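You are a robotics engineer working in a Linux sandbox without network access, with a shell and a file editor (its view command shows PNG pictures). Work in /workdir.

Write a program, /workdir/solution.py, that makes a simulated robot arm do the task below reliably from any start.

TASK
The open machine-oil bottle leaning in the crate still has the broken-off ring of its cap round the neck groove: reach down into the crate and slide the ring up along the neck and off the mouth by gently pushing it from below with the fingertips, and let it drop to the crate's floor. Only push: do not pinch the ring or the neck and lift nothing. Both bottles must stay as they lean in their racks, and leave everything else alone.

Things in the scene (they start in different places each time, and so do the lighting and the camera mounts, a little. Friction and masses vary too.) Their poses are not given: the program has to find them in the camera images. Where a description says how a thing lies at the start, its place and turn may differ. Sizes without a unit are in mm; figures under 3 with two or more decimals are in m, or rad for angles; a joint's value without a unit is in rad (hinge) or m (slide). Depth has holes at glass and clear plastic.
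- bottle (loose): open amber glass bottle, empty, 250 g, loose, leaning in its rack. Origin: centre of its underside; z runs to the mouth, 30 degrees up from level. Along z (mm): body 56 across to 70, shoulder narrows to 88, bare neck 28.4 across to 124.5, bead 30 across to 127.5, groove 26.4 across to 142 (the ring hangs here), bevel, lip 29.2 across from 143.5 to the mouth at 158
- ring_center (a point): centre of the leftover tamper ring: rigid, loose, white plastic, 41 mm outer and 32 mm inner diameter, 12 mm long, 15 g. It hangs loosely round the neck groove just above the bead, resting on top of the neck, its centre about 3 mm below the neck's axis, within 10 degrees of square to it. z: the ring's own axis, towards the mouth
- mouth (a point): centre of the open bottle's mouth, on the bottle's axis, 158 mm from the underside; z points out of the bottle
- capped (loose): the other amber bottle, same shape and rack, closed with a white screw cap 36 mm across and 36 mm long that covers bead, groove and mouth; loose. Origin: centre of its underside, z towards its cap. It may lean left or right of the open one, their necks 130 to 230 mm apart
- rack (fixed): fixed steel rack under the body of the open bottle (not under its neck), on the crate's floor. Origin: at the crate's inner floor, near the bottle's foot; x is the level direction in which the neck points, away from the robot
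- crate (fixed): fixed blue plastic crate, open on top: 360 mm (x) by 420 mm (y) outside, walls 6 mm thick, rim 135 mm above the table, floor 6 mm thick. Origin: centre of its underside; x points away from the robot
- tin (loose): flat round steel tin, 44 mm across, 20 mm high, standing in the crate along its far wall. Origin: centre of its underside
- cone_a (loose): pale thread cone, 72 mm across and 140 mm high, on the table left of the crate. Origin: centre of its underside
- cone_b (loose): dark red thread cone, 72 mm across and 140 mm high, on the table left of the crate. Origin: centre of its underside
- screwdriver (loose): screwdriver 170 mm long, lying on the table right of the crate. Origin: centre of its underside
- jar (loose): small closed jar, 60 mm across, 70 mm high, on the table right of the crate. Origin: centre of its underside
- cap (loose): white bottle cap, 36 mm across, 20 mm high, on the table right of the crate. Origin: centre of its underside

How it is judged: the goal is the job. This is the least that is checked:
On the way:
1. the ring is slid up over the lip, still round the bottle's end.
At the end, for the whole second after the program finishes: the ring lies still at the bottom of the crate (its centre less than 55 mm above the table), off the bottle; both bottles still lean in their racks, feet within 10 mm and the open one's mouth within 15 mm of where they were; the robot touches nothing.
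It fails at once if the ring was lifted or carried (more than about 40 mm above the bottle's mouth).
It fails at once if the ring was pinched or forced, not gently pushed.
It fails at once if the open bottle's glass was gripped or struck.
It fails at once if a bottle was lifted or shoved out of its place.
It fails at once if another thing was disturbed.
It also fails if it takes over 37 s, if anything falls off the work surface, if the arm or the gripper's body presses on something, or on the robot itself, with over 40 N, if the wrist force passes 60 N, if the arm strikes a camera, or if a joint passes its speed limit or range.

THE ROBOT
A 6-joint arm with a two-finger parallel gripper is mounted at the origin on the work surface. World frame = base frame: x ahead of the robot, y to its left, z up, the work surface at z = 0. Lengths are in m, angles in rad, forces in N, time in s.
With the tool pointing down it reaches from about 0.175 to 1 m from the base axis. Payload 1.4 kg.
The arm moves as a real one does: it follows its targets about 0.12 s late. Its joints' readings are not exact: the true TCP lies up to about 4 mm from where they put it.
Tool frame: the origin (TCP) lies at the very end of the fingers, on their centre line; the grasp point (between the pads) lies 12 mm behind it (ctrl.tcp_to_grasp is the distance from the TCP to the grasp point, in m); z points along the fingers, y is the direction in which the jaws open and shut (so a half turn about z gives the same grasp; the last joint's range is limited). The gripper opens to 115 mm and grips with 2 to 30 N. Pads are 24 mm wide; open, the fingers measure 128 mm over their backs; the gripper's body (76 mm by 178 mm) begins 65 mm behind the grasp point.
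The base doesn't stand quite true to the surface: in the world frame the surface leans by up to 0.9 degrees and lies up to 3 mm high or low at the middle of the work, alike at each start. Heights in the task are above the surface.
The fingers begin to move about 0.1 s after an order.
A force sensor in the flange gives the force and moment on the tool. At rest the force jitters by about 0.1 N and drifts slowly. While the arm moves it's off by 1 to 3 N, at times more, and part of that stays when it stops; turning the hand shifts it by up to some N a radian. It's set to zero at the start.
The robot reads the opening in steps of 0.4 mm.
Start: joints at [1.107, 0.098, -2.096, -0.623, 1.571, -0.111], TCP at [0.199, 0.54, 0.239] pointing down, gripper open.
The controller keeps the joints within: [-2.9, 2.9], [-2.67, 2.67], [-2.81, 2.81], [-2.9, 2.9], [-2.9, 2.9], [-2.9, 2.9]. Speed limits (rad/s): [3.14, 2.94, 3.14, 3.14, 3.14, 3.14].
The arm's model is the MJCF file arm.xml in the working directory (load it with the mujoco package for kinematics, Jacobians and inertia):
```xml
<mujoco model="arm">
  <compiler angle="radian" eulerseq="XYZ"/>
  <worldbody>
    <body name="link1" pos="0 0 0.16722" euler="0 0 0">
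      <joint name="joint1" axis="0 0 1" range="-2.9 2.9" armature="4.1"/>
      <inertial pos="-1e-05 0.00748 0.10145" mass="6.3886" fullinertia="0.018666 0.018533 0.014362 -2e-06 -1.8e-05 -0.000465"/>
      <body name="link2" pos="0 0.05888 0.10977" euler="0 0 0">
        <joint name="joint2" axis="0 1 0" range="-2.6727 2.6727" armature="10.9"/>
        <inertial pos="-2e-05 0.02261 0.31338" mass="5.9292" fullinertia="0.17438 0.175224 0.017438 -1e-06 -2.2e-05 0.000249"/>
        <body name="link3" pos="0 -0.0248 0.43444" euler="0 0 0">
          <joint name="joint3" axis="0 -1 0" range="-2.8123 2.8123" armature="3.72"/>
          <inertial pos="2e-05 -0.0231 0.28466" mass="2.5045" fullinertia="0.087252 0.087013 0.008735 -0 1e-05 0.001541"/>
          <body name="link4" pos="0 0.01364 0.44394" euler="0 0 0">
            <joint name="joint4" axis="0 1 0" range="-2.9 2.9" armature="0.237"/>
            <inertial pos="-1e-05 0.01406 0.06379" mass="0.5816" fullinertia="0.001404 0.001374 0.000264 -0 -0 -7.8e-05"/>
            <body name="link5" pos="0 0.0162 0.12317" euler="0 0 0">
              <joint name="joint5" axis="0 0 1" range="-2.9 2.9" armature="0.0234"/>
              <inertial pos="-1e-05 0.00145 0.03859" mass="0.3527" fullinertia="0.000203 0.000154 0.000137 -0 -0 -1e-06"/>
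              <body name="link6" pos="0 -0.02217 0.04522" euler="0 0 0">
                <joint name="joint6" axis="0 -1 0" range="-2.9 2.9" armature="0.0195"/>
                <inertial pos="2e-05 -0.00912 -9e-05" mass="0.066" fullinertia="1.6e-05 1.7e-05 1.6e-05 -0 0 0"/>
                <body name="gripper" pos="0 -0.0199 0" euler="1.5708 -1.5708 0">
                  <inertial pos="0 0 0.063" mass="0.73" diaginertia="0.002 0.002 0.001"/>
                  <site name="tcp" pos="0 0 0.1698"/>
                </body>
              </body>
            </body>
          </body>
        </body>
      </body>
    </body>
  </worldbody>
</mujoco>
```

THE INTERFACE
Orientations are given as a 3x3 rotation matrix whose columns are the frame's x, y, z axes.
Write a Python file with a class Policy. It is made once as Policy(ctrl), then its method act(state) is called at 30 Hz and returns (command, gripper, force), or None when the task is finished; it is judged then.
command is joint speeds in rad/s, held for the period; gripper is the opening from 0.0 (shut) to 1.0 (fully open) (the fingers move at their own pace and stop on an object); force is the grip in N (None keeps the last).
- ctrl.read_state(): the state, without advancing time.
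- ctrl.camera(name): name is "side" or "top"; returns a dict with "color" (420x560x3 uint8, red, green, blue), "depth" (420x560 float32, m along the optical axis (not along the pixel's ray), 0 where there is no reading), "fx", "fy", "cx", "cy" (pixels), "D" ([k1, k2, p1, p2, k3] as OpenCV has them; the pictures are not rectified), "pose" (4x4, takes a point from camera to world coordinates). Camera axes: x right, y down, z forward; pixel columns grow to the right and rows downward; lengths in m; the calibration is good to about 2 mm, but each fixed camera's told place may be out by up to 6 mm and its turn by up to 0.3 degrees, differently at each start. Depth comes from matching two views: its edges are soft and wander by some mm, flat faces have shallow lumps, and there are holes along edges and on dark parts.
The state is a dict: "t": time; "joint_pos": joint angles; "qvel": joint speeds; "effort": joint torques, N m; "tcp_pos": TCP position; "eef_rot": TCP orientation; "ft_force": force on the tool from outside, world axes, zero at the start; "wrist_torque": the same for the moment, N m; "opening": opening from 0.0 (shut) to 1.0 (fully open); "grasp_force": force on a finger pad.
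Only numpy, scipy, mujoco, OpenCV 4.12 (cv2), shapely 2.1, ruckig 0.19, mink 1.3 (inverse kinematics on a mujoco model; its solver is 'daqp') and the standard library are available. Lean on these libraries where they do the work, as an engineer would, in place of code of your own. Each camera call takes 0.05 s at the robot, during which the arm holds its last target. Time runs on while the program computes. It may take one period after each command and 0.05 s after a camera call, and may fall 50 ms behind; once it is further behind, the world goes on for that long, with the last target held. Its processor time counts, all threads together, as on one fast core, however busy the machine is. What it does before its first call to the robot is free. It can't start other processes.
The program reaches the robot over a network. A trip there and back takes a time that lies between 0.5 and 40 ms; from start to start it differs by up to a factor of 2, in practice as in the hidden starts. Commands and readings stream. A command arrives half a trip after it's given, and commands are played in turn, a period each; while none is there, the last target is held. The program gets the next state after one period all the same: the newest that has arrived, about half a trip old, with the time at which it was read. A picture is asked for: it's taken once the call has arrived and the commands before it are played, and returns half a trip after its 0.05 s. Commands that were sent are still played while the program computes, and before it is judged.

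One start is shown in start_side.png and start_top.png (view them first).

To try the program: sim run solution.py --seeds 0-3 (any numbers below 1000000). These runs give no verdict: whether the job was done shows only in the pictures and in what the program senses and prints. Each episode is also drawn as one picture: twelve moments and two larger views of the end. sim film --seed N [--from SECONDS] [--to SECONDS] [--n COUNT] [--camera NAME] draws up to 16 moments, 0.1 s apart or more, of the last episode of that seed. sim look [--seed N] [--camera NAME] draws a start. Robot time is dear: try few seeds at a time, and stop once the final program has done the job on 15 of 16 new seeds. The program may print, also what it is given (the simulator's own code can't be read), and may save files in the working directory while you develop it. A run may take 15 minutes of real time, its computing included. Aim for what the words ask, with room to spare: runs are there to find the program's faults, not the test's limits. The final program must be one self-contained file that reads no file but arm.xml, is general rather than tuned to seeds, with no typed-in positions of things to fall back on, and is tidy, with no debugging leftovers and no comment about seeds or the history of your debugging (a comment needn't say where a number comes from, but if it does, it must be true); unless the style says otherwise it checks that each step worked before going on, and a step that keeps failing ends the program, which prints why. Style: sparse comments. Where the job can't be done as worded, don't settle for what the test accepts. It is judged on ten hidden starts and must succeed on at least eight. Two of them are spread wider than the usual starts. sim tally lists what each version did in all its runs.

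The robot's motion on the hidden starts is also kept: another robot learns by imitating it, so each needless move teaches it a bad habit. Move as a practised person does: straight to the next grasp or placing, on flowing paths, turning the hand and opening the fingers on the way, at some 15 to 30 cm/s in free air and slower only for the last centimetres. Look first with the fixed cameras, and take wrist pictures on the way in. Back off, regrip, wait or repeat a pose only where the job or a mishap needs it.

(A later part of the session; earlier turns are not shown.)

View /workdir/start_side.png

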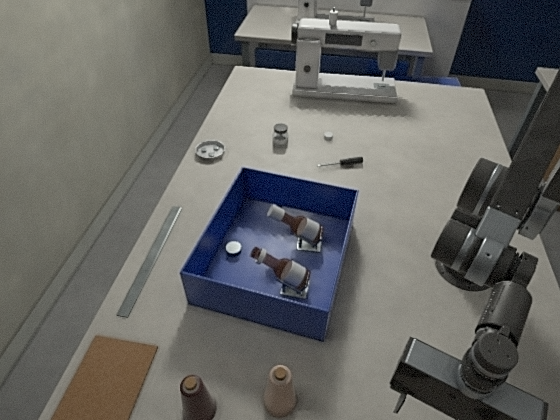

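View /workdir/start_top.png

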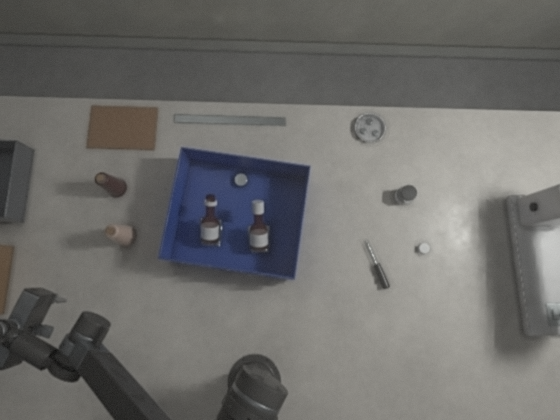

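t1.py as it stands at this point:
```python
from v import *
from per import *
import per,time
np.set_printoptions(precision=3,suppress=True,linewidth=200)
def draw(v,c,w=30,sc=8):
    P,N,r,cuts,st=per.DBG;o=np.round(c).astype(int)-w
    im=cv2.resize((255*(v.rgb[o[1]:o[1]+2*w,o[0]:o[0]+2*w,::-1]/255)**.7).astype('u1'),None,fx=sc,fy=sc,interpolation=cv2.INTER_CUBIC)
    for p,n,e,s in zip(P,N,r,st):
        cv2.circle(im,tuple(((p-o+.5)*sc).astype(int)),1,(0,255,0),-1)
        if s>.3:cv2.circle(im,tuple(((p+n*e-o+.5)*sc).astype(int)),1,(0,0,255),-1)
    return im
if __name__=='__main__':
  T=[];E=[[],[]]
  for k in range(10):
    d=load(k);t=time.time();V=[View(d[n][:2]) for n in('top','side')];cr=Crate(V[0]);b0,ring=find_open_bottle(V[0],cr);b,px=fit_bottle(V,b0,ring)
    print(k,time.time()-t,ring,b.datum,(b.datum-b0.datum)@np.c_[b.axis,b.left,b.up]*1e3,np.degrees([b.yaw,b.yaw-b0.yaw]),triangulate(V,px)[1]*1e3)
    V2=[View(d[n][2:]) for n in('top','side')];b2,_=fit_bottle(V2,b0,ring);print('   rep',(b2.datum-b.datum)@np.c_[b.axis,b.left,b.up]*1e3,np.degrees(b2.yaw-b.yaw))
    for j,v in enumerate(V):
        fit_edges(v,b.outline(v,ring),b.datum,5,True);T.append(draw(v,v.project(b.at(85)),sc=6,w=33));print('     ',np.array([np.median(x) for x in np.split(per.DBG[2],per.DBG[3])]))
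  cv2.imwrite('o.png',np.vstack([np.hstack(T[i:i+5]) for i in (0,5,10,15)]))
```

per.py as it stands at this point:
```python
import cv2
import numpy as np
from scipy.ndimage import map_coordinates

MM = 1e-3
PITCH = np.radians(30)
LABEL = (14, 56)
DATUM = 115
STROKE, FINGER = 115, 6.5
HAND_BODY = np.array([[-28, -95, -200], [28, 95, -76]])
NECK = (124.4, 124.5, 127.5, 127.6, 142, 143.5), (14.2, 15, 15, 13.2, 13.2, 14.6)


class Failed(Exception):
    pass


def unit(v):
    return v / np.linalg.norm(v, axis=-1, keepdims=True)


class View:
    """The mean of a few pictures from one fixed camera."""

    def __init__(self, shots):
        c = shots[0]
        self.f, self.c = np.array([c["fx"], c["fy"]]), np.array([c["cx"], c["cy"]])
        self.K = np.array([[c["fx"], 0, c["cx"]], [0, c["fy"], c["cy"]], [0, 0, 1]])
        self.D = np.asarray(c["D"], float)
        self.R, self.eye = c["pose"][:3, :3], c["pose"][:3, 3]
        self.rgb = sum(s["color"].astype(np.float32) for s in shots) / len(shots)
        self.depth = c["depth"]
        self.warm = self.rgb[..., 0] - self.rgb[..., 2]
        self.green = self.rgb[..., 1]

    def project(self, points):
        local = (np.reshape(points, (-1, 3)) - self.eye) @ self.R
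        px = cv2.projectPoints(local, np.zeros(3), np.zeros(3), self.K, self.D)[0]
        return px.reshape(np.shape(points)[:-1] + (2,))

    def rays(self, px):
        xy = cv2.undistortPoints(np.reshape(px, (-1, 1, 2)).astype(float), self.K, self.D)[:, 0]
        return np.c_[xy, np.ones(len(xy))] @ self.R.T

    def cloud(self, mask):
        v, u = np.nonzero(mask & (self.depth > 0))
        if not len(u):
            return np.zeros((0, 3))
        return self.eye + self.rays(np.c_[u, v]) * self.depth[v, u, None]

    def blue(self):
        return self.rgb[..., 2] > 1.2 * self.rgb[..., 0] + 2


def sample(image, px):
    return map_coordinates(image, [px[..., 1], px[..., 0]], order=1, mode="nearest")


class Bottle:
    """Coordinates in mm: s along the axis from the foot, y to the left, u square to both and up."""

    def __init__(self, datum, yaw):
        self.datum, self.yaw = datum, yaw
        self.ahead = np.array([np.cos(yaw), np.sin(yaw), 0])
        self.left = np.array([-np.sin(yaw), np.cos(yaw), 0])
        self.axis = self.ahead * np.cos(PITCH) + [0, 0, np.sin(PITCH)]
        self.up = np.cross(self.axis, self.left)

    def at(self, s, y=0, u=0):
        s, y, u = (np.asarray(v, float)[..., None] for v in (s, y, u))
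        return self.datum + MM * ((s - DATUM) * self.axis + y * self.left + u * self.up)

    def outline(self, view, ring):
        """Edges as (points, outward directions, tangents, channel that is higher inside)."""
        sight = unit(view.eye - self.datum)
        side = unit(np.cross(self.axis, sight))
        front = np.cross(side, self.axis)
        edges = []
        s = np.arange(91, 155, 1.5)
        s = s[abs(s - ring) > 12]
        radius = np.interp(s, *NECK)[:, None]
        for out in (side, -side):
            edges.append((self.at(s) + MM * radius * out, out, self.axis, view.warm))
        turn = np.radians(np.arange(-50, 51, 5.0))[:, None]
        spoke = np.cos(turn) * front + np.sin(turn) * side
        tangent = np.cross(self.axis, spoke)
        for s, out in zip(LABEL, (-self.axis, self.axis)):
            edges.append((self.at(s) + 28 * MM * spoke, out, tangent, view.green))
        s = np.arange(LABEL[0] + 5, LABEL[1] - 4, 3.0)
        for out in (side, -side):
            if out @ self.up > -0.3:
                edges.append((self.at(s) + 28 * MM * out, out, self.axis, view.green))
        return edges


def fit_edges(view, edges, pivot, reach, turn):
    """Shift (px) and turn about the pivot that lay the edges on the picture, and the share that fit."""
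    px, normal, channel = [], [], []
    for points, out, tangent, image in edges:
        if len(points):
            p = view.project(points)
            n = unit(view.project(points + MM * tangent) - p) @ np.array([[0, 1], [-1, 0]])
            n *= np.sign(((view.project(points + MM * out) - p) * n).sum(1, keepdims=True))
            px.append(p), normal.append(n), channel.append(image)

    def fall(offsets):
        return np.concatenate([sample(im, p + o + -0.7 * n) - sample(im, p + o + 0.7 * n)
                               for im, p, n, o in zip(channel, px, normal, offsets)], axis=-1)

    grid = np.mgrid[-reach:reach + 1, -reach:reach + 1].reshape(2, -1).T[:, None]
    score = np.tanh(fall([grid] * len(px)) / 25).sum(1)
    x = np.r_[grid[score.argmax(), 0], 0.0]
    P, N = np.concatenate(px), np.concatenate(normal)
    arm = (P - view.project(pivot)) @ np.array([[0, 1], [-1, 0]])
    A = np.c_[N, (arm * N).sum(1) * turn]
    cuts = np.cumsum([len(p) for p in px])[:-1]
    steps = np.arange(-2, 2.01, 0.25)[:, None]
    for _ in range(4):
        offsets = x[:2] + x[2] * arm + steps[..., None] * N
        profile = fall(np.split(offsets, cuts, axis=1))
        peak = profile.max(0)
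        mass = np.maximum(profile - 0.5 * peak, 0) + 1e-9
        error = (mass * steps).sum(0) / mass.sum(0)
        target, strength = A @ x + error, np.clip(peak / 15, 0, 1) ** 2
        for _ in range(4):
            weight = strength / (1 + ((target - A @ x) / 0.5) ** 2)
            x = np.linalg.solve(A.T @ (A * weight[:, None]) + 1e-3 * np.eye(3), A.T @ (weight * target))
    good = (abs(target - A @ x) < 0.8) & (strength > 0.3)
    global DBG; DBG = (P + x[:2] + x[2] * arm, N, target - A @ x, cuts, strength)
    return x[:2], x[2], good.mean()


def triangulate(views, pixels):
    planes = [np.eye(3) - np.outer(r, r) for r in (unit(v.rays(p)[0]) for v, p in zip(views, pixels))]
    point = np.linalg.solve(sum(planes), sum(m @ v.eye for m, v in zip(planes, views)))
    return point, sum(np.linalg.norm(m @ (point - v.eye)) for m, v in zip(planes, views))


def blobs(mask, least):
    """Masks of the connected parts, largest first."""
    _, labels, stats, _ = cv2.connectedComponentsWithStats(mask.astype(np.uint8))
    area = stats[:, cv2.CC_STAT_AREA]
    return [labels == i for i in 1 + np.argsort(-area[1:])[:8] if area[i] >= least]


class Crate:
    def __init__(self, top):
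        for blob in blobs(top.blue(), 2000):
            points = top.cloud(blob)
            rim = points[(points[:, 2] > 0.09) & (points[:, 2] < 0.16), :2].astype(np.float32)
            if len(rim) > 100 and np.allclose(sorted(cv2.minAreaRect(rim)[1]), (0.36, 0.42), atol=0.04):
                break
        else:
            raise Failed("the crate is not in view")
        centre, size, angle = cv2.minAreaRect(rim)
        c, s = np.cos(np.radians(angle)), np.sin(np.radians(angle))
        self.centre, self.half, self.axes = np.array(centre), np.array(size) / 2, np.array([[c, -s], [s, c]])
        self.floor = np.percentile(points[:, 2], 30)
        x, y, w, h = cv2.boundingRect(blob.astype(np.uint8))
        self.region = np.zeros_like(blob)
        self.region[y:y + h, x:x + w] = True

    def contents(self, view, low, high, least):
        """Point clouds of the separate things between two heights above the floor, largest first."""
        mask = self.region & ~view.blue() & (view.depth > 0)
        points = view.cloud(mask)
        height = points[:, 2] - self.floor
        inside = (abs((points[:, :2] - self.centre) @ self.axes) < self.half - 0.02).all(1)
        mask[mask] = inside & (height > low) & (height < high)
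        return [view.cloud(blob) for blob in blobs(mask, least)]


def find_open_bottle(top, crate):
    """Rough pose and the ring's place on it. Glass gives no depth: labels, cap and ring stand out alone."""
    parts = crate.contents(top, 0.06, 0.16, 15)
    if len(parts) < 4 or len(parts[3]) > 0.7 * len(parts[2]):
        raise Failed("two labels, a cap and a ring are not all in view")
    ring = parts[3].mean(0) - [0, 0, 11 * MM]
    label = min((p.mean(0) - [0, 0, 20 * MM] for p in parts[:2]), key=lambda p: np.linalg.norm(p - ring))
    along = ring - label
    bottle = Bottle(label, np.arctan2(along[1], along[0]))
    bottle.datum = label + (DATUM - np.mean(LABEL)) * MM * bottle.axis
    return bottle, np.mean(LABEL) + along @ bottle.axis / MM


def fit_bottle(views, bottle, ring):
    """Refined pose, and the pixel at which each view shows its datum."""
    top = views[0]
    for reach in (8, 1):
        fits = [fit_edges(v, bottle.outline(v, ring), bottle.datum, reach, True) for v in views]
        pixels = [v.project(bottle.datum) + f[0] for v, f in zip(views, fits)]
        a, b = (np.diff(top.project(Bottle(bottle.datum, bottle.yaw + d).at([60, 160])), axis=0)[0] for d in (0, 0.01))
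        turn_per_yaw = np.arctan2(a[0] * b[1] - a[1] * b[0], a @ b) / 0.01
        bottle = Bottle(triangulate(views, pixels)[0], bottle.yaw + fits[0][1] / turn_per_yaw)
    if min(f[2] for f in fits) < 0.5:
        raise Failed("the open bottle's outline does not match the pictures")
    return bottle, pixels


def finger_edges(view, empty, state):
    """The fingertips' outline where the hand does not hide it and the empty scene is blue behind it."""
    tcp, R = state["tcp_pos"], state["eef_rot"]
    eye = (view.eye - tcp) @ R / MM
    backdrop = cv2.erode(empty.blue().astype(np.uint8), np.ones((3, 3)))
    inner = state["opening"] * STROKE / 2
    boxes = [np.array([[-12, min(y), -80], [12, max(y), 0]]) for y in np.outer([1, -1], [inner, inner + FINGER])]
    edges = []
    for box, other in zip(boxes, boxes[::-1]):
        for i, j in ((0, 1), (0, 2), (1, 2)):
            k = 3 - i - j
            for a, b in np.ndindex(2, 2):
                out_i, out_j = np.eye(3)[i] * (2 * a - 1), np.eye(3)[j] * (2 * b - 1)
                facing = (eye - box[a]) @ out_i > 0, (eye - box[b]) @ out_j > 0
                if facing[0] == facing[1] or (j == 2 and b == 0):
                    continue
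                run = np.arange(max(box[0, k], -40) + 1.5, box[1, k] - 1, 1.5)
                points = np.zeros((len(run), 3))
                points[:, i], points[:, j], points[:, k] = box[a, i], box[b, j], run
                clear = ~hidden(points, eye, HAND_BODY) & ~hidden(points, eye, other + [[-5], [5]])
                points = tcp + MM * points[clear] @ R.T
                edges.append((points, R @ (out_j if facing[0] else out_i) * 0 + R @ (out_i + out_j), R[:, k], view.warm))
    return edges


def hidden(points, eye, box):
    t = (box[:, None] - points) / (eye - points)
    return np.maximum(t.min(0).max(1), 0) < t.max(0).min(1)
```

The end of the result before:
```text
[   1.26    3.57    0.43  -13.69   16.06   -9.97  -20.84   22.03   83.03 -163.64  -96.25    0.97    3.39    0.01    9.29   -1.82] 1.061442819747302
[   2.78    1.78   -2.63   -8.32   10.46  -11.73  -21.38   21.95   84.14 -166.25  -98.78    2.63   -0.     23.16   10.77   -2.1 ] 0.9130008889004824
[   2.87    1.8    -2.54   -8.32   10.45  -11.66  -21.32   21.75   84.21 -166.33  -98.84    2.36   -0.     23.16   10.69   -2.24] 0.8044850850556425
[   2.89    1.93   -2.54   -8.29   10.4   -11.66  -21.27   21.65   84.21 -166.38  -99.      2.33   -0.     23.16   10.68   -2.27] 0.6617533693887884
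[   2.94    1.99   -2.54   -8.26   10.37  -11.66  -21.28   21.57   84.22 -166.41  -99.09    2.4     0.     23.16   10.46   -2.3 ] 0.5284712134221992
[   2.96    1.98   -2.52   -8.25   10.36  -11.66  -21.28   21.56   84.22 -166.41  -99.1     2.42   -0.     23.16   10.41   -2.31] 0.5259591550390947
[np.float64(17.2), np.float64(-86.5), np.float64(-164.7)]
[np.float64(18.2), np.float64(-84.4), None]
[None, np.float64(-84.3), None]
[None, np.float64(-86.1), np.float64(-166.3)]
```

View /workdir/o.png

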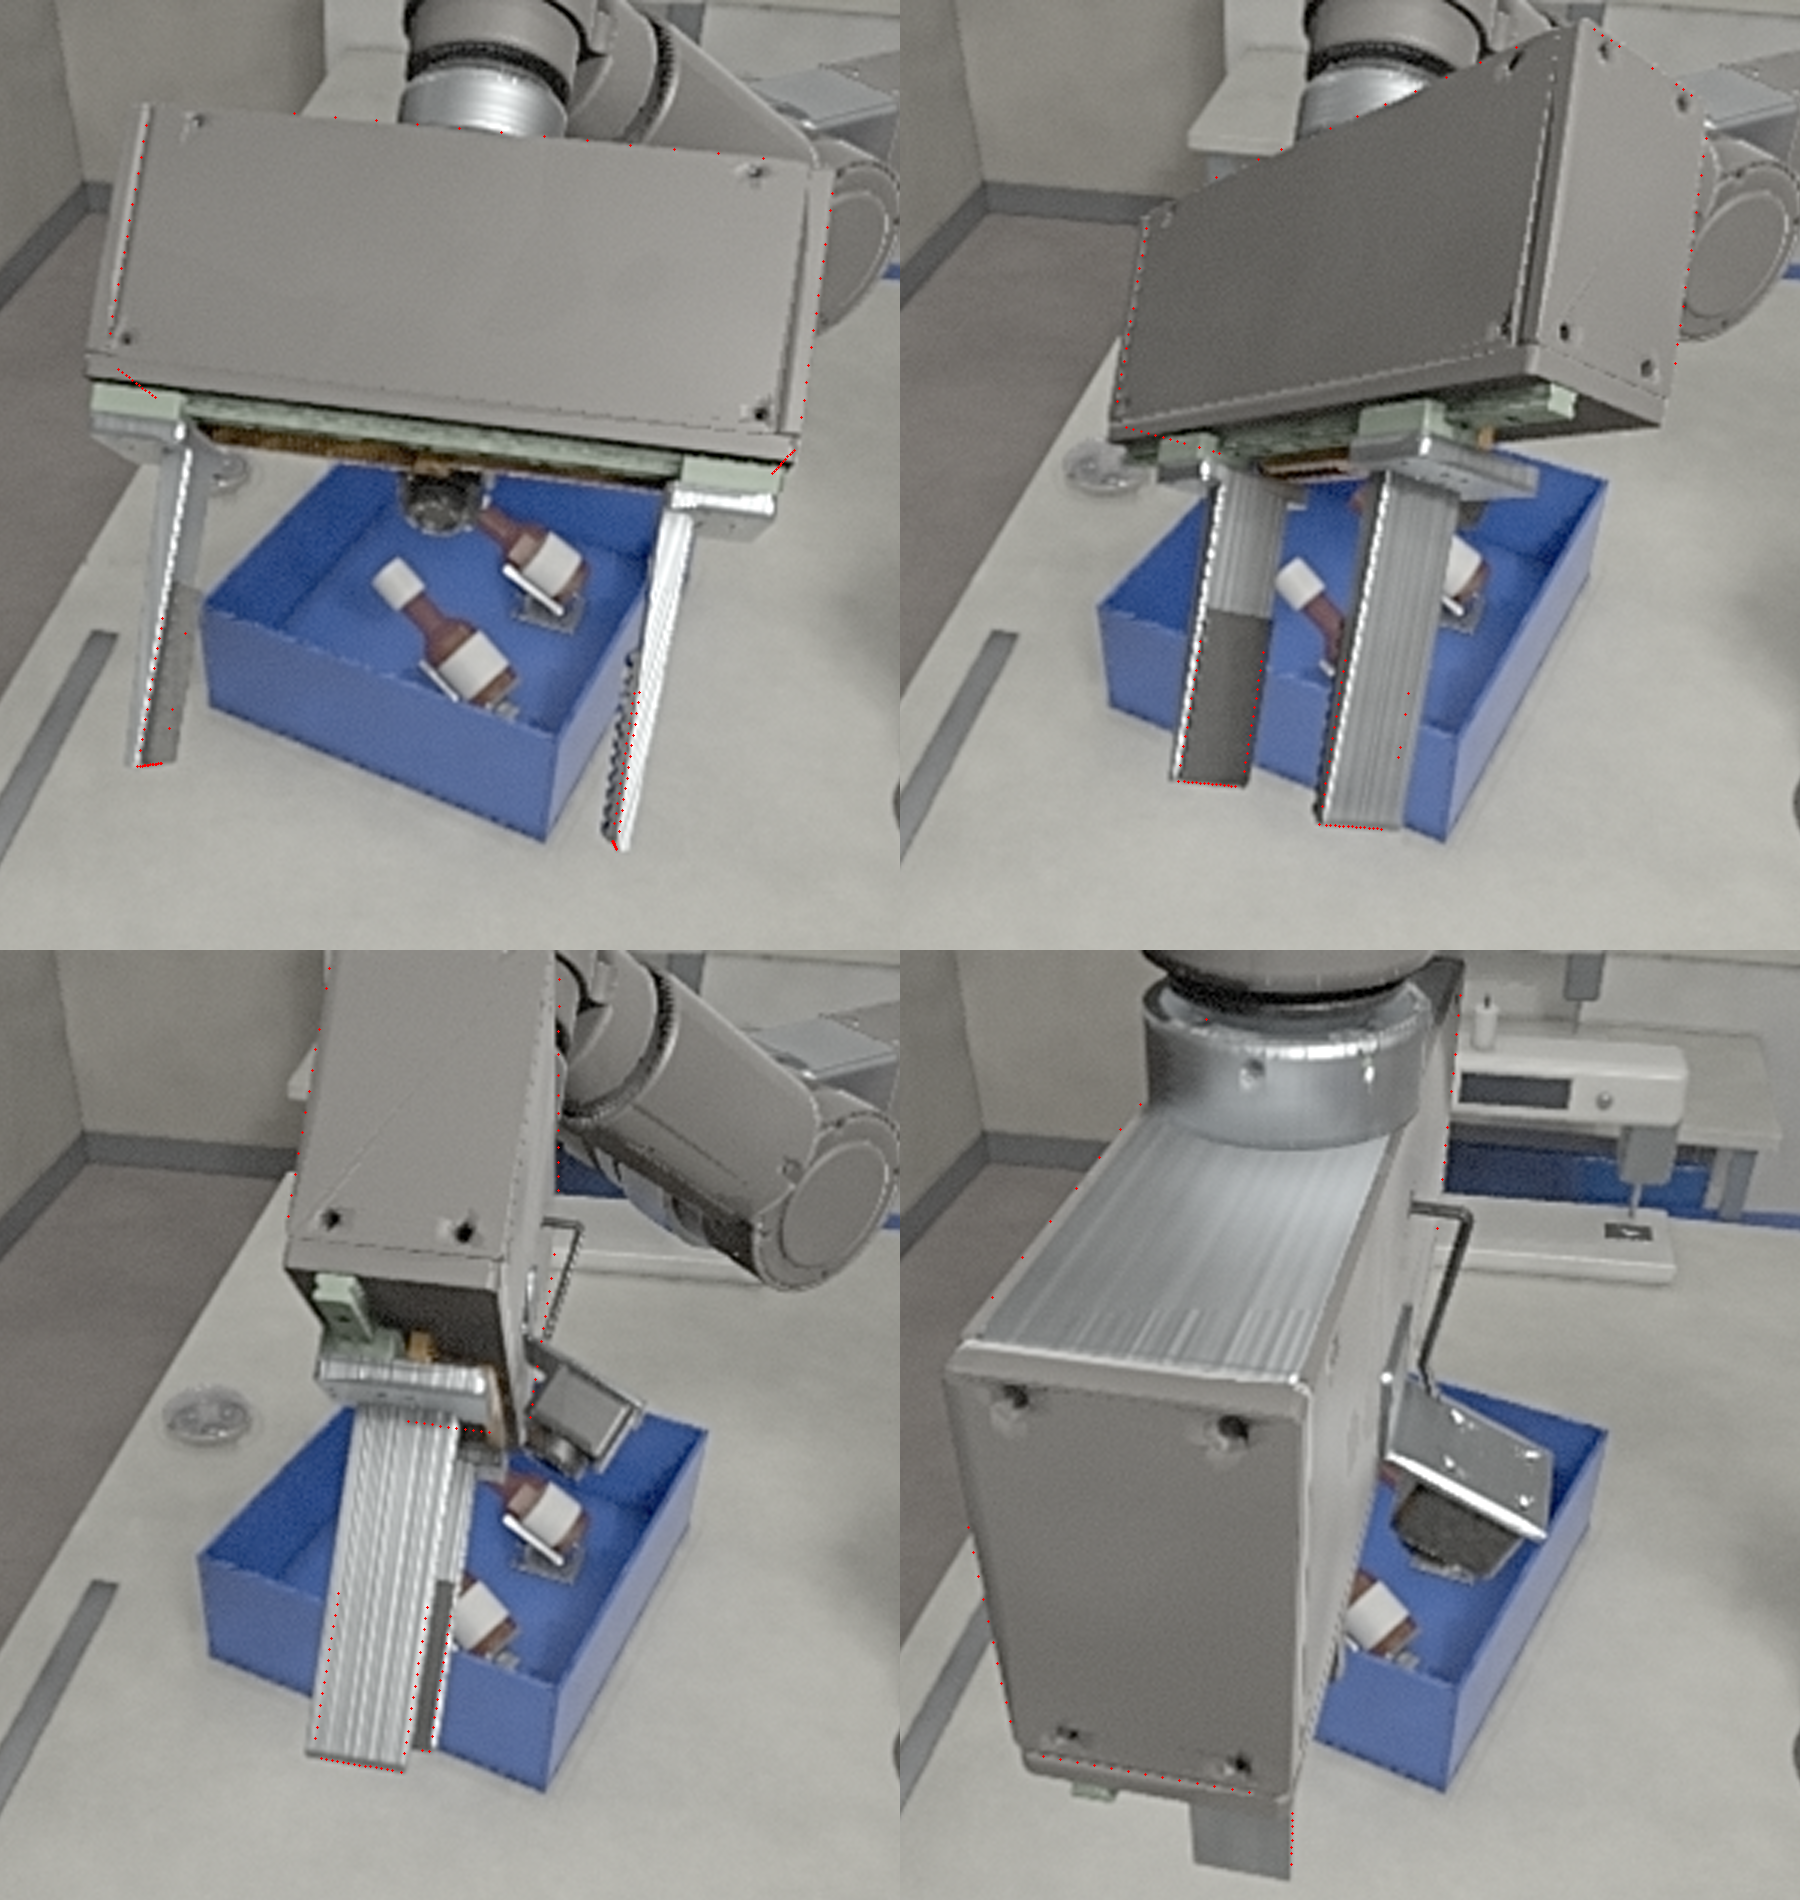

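```bash
cd /workdir; cat > t6.py <<'E'
from t1 import *
from scipy.optimize import least_squares
from scipy.spatial.transform import Rotation as Ro
o=pickle.load(open('fing2.pkl','rb'))[:5];V=[View(S) for _,S,_ in o]
C={1:[('b',1,1,0,139,103),('b',1,-1,0,835,171),('b',1,1,1,86,374),('b',1,-1,1,796,463),('f',1,1,1,127,766),('f',1,1,0,148,767),('f',-1,1,0,178,760),('f',1,-1,1,629,851),('f',-1,-1,0,603,832)],
2:[('b',1,-1,0,1587,18),('b',-1,-1,0,1707,100),('b',1,-1,1,1535,372),('b',-1,-1,1,1663,427),('b',1,1,1,1110,441),('b',1,1,0,1144,213),('f',1,1,1,1170,779),('f',-1,1,0,1246,787),('f',1,-1,1,1326,827),('f',-1,-1,1,1398,830)],
3:[('b',1,-1,1,286,1267),('b',-1,-1,1,501,1289),('f',1,-1,1,307,1753),('f',-1,-1,1,405,1771)],
4:[('b',1,-1,0,948,1364),('b',-1,-1,0,1309,1388),('b',1,-1,1,1026,1772),('b',-1,-1,1,1293,1804),('b',-1,1,0,1463,962),('f',1,-1,1,1193,1862),('f',-1,-1,1,1291,1879)]}
def res(x):
    r=[]
    for k,L in C.items():
        st=o[k][0];c=st['tcp_pos']
        for t,a,b,d,u,v in L:
            p=[x[7] if a>0 else x[6],b*x[8]+x[14],x[9+d]] if t=='b' else [a*x[13],b*(st['opening']*57.5+x[11]+d*x[12]),0]
            W=c+Ro.from_rotvec(x[3:6]*1e-3).apply(MM*st['eef_rot']@p)+x[:3]*MM
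            r+=list(V[k].project(W)-(np.array([u%900+450.5,v%950+.5])/3-.5))
    return np.r_[r,x[3:6]*.1]
r=least_squares(res,[0,0,0,0,0,0,-22,22,89,-165,-95,0,6,12,0.],loss='soft_l1');print(r.x.round(2),r.fun.round(1))
x=r.x
for k in range(1,5):
    st=o[k][0];v=V[k];c=st['tcp_pos'];P=v.cloud(v.depth<.4);Q=Ro.from_rotvec(-x[3:6]*1e-3).apply(P-c-x[:3]*MM)@st['eef_rot']/MM
    print([np.median(Q[m,i]).round(1) if m.sum()>30 else None for i,m in ((0,(abs(Q-[22,0,-130])<[5,70,25]).all(1)),(1,(abs(Q-[0,-89,-130])<[15,5,25]).all(1)),(2,(abs(Q-[0,-55,-165])<[15,25,5]).all(1)))])
E
python t6.py
```

```text
[   4.86   -8.61  -15.37    4.15   10.24   -7.1   -21.69   21.59   91.32 -175.5  -100.23    2.52    5.91   11.85   -0.83] [-0.3 -0.1  0.1 -1.1  1.1 -0.   0.2 -0.3 -0.3 -0.6 -0.2  0.3 -1.1  1.6 -0.3 -0.6 -0.9  1.5 -0.6  0.3  0.6  1.7 -0.1  0.2  0.9  0.1 -1.  -0.2  0.5  0.5 -0.9 -0.2  0.2  0.5  0.7 -0.8  1.4  0.2 -0.3
 -0.5 -0.4  0.5 -0.3  0.6 -0.4  0.2  0.4 -2.5 -0.8  4.7  0.8 -3.1  0.5  1.8 -0.5 -2.1  1.4 -0.7  0.3 -0.6  0.4  1.  -0.7]
[None, None, None]
[None, None, None]
[None, None, None]
[None, None, None]
```

```bash
cd /workdir; sed -i 's/return np.r_\[r,x\[3:6\]\*.1\]/return np.r_[r,x[3:6]*.3,x[:3]*.3,x[11]*10,(x[8]-89)*W8]/; s/^def res/import sys;W8=float(sys.argv[1])\ndef res/' t6.py; python t6.py 0; python t6.py 10
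```

```text
[   3.3     0.5    -4.2     2.45    7.9    -4.7   -20.46   20.84   87.14 -167.78  -95.92   -0.      6.09   11.21   -1.03] [-0.2 -0.4  0.1 -1.   1.3 -0.2  0.2 -0.3 -1.1 -0.6 -0.4  0.4 -1.6  1.6  0.3 -0.4 -0.9  1.5 -0.5  0.4  0.5  1.7  0.   0.3  0.8  0.1 -1.4 -0.5  0.1  0.1 -0.6 -0.   0.6  0.6  0.2 -0.8  0.5  0.1 -0.5
 -0.4 -0.6  0.6 -0.   0.7 -0.4  0.2  0.8 -1.3 -0.4  6.1  0.8 -2.4  0.5  2.4 -0.9 -1.8  1.8 -1.3  0.3 -1.4  0.7  2.4 -1.4  1.   0.1 -1.3 -0.  -0. ]
[np.float64(19.0), np.float64(-89.1), None]
[np.float64(20.2), np.float64(-87.2), None]
[None, np.float64(-86.9), None]
[None, np.float64(-89.0), np.float64(-167.3)]
[   4.02   -2.85   -8.32    3.04    7.9    -4.92  -20.91   21.03   88.98 -170.67  -97.51    0.02    6.96   11.43   -0.85] [-0.9 -0.4  0.2 -0.9  0.6 -0.2  0.2 -0.2 -1.  -0.6  0.6  0.5 -0.6  1.8 -0.1 -0.5 -2.3  1.3 -0.3  0.3  0.7  1.6  0.2  0.3  1.   0.2 -1.6 -0.4 -0.1  0.3 -0.9 -0.1  0.8  0.7  0.3 -0.8  0.7  0.1 -0.4
 -0.5 -0.6  0.5 -0.3  0.7 -0.6  0.2  0.7 -1.5 -0.5  5.9  0.8 -2.3  0.4  2.6 -0.8 -2.1  1.5 -1.1  0.1 -1.1  0.9  2.4 -1.5  1.2 -0.9 -2.5  0.2 -0.2]
[np.float64(24.3), None, None]
[np.float64(23.4), np.float64(-91.6), None]
[None, np.float64(-92.2), None]
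[None, np.float64(-92.4), None]
```

```bash
cd /workdir; python - <<'E'
s=open('per.py').read()
s=s[:s.index('def finger_edges')]
s=s.replace("HAND_BODY = np.array([[-28, -95, -200], [28, 95, -76]])","HAND_BODY = np.array([[-20.7, -87.5, -167], [20.7, 87.5, -96]])")
s+='''def hand_edges(view, empty, state):
    """Outline of the gripper's body, against the blue crate or something brighter than the body."""
    tcp, R = state["tcp_pos"], state["eef_rot"]
    eye, box = (view.eye - tcp) @ R / MM, HAND_BODY
    blue = empty.blue().astype(np.float32)
    blue_behind, pale_behind = (cv2.blur(m, (5, 5)) for m in (blue, (1 - blue) * (empty.green > 110)))
    carriage = state["opening"] * STROKE / 2 + 12
    edges = []
    for (i, j, k), a, b in itertools.product(((0, 1, 2), (0, 2, 1), (1, 2, 0)), (0, 1), (0, 1)):
        out_i, out_j = np.eye(3)[i] * (2 * a - 1), np.eye(3)[j] * (2 * b - 1)
        if ((eye - box[a]) @ out_i > 0) == ((eye - box[b]) @ out_j > 0):
            continue
        run = np.arange(box[0, k] + 4, box[1, k] - 3, 2.0)
        if k == 1:
            run = run[(abs(run) > 40) if b == 0 else (abs(abs(run) - carriage) > 18)]
        points = np.zeros((len(run), 3))
        points[:, i], points[:, j], points[:, k] = box[a, i], box[b, j], run
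        points = tcp + MM * points @ R.T
        px = view.project(points)
        out = R @ -unit((points.mean(0) - tcp) @ R * 0 + box.mean(0) - ((points.mean(0) - tcp) @ R / MM))
        for behind, channel in ((blue_behind, view.warm), (pale_behind, -view.green)):
            edges.append((points[sample(behind, px) > 0.8], out, R[:, k], channel))
    return edges


def hand_depth(view, state):
    tcp, R = state["tcp_pos"], state["eef_rot"]
    eye = (view.eye - tcp) @ R / MM
    c = view.project(tcp + MM * R @ HAND_BODY.mean(0)).astype(int)
    mask = np.zeros(view.depth.shape, bool); mask[c[1]-60:c[1]+60, c[0]-60:c[0]+60] = True
    Q = (view.cloud(mask) - tcp) @ R / MM
    off = np.zeros(3); info = []
    for tol in (14, 8, 4, 3):
        info = []
        for i in range(3):
            a = int(eye[i] > HAND_BODY[:, i].mean())
            q = Q - off
            ok = (q > HAND_BODY[0] + 7) & (q < HAND_BODY[1] - 7)
            ok[:, i] = abs(q[:, i] - HAND_BODY[a, i]) < tol
            ok = ok.all(1) & ((abs(q[:, 1]) > 35) | (i != 2))
            if ok.sum() > 25:
                off[i] = np.median(Q[ok, i]) - HAND_BODY[a, i]
            info.append(ok.sum())
    return off, info
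'''
open('per.py','w').write('import itertools\n'+s)
E
cat > t2.py <<'E'
from t1 import *
T=[]
for f in sorted(glob.glob('hov/*')):
    o=pickle.load(open(f,'rb'));V0=[View(x) for x in o[0][1:]];print(f)
    for j in (0,1):
      for n,(st,*cs) in enumerate(o[1:]):
        v=View(cs[j]);c=st['tcp_pos']-.13*st['eef_rot'][:,2];r=fit_edges(v,hand_edges(v,V0[j],st),c,7,False);off,inf=hand_depth(v,st)
        print(j,r[0].round(2),round(r[2],2),(v.project(c+MM*st['eef_rot']@off)-v.project(c)).round(2),off.round(1),np.array(inf),np.array([np.median(x) for x in np.split(per.DBG[2],per.DBG[3])]).round(1))
        if n!=2:T.append(draw(v,v.project(c),w=49,sc=5))
cv2.imwrite('o.png',np.vstack([np.hstack(T[i:i+4]) for i in range(0,len(T),4)]))
E
python t2.py
```

View /workdir/o.png

```text
hov/0.4968.pkl
0 [1.91 0.03] 0.45 [-0.17 -0.64] [ 2.5  0.  -0.6] [523   0 259] [ 0.1  0.3  0.3  0.2 -0. ]
0 [1.73 0.09] 0.47 [-0.14 -0.47] [ 2.1  0.  -0.8] [469   0 234] [ 0.1  0.6  0.3  0.5 -0.2  0. ]
0 [ 1.61 -0.05] 0.59 [-0.15 -0.66] [ 2.5  0.  -0.4] [460   0 237] [0.2 0.6 0.2 0.3 0.4 0. ]
1 [ 1.05 -2.24] 0.58 [ 1.64 -2.06] [-0.9  3.3 -4.6] [994 243 232] [-0.1 -0.1 -0.9  0.3 -1.4  0.   1. ]
1 [ 2.24 -2.94] 0.66 [ 1.62 -1.72] [-1.9  3.6 -3.6] [943 206 254] [-0.   0.1  0.   0.7  0.8  0.3]
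1 [ 1.89 -2.99] 0.63 [ 1.43 -1.8 ] [-1.8  4.2 -3.2] [910 202 249] [ 0.1 -0.1  0.   0.5  0.5]
hov/0.5026.pkl
0 [-0.97 -0.87] 0.74 [ 0.27 -0.73] [ 3.4  0.  -1.7] [545   6 268] [ 0.2  0.3  0.2  0.1 -0.1  0.  -0.6]
0 [-0.71 -1.01] 0.98 [ 0.31 -0.93] [ 4.1  0.  -1.5] [501  10 246] [0.3 0.4 0.2 0.3 0.2 0.4]
0 [-0.63 -0.91] 1.0 [ 0.25 -0.8 ] [ 3.4  0.  -1.2] [431  10 246] [0.3 0.4 0.2 0.1 0.3 0.5]
1 [0.32 2.1 ] 0.65 [0.09 1.35] [-2.9 -1.   2.3] [156 170  96] [-0.  -0.2  0.   0.4  0.2  0.1  1.1]
1 [0.98 1.57] 0.66 [0.25 1.79] [-4.  -2.   2.5] [149 149  96] [ 0.1 -0.2  0.1  0.   0.6 -0.1 -0.3  1.3]
1 [0.85 1.88] 0.74 [0.09 2.34] [-5.3 -1.2  4.9] [153 147  92] [ 0.3 -0.1  0.1  0.9  0.6 -0.1  0.7  0.5]
hov/0.5537.pkl
0 [1.03 2.12] 0.31 [-0.24  1.08] [-5.   0.   2.2] [512  12 218] [ 0.1  0.4  0.2  0.2 -0.1]
0 [0.82 1.88] 0.39 [-0.3   1.17] [-5.1  0.   1.7] [463  12 211] [ 0.3  0.4  0.2  0.2 -0.1  0.2]
0 [0.8  1.82] 0.48 [-0.31  1.24] [-5.7  0.   2.2] [414   6 202] [ 0.5  0.4  0.3  0.  -0.1  0.3]
1 [-0.15  1.28] 0.61 [-0.58  1.48] [-2.3  0.6  5.6] [158 187 180] [-0.3 -0.1  1.1  0.6  0.8 -0.1  0.5 -0.3]
1 [0.27 0.86] 0.6 [-0.16  1.64] [-3.3  0.5  5.1] [170 173 173] [-0.2 -0.3  0.9  0.2  0.4 -0.3 -1.2  0. ]
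1 [0.32 0.95] 0.67 [-0.48  1.59] [-2.7  0.3  5.8] [153 163 168] [-0.3 -0.3  0.5  1.3  0.3 -0.2  0. ]
hov/0.5722.pkl
0 [ 0.27 -0.09] 0.72 [ 0.37 -0.52] [ 0.1 -0.2  3. ] [536  32 243] [ 0.1  0.   0.3 -0.4  0.2  0.1  0.1]
0 [0.2  0.23] 0.87 [ 0.27 -0.31] [-1.1 -0.6  3.8] [499  30 226] [ 0.  -0.2  0.2  0.1 -0.7  0.3  0.2  0.1]
0 [0.33 0.24] 0.87 [ 0.8  -0.01] [-1.5  1.2  3.9] [486  24 200] [-0.   0.2  0.2  0.2  0. ]
1 [ 0.75 -0.68] 0.68 [-0.59  0.4 ] [ 0.3 -1.   1. ] [400 222 307] [-0.2 -0.1 -0.2  0.1  0.8  0. ]
1 [ 0.35 -0.42] 0.64 [-0.3  -0.04] [0.4 0.  0.7] [382 199 291] [ 0.  -0.2  0.2 -0.2  0.6  1.   0.3]
1 [-0.69  0.32] 0.65 [-0.07 -0.  ] [-0.1  0.4  0.7] [362 185 289] [-0.1 -0.3  1.1  0.4  0.3  0.3  1.1]
```

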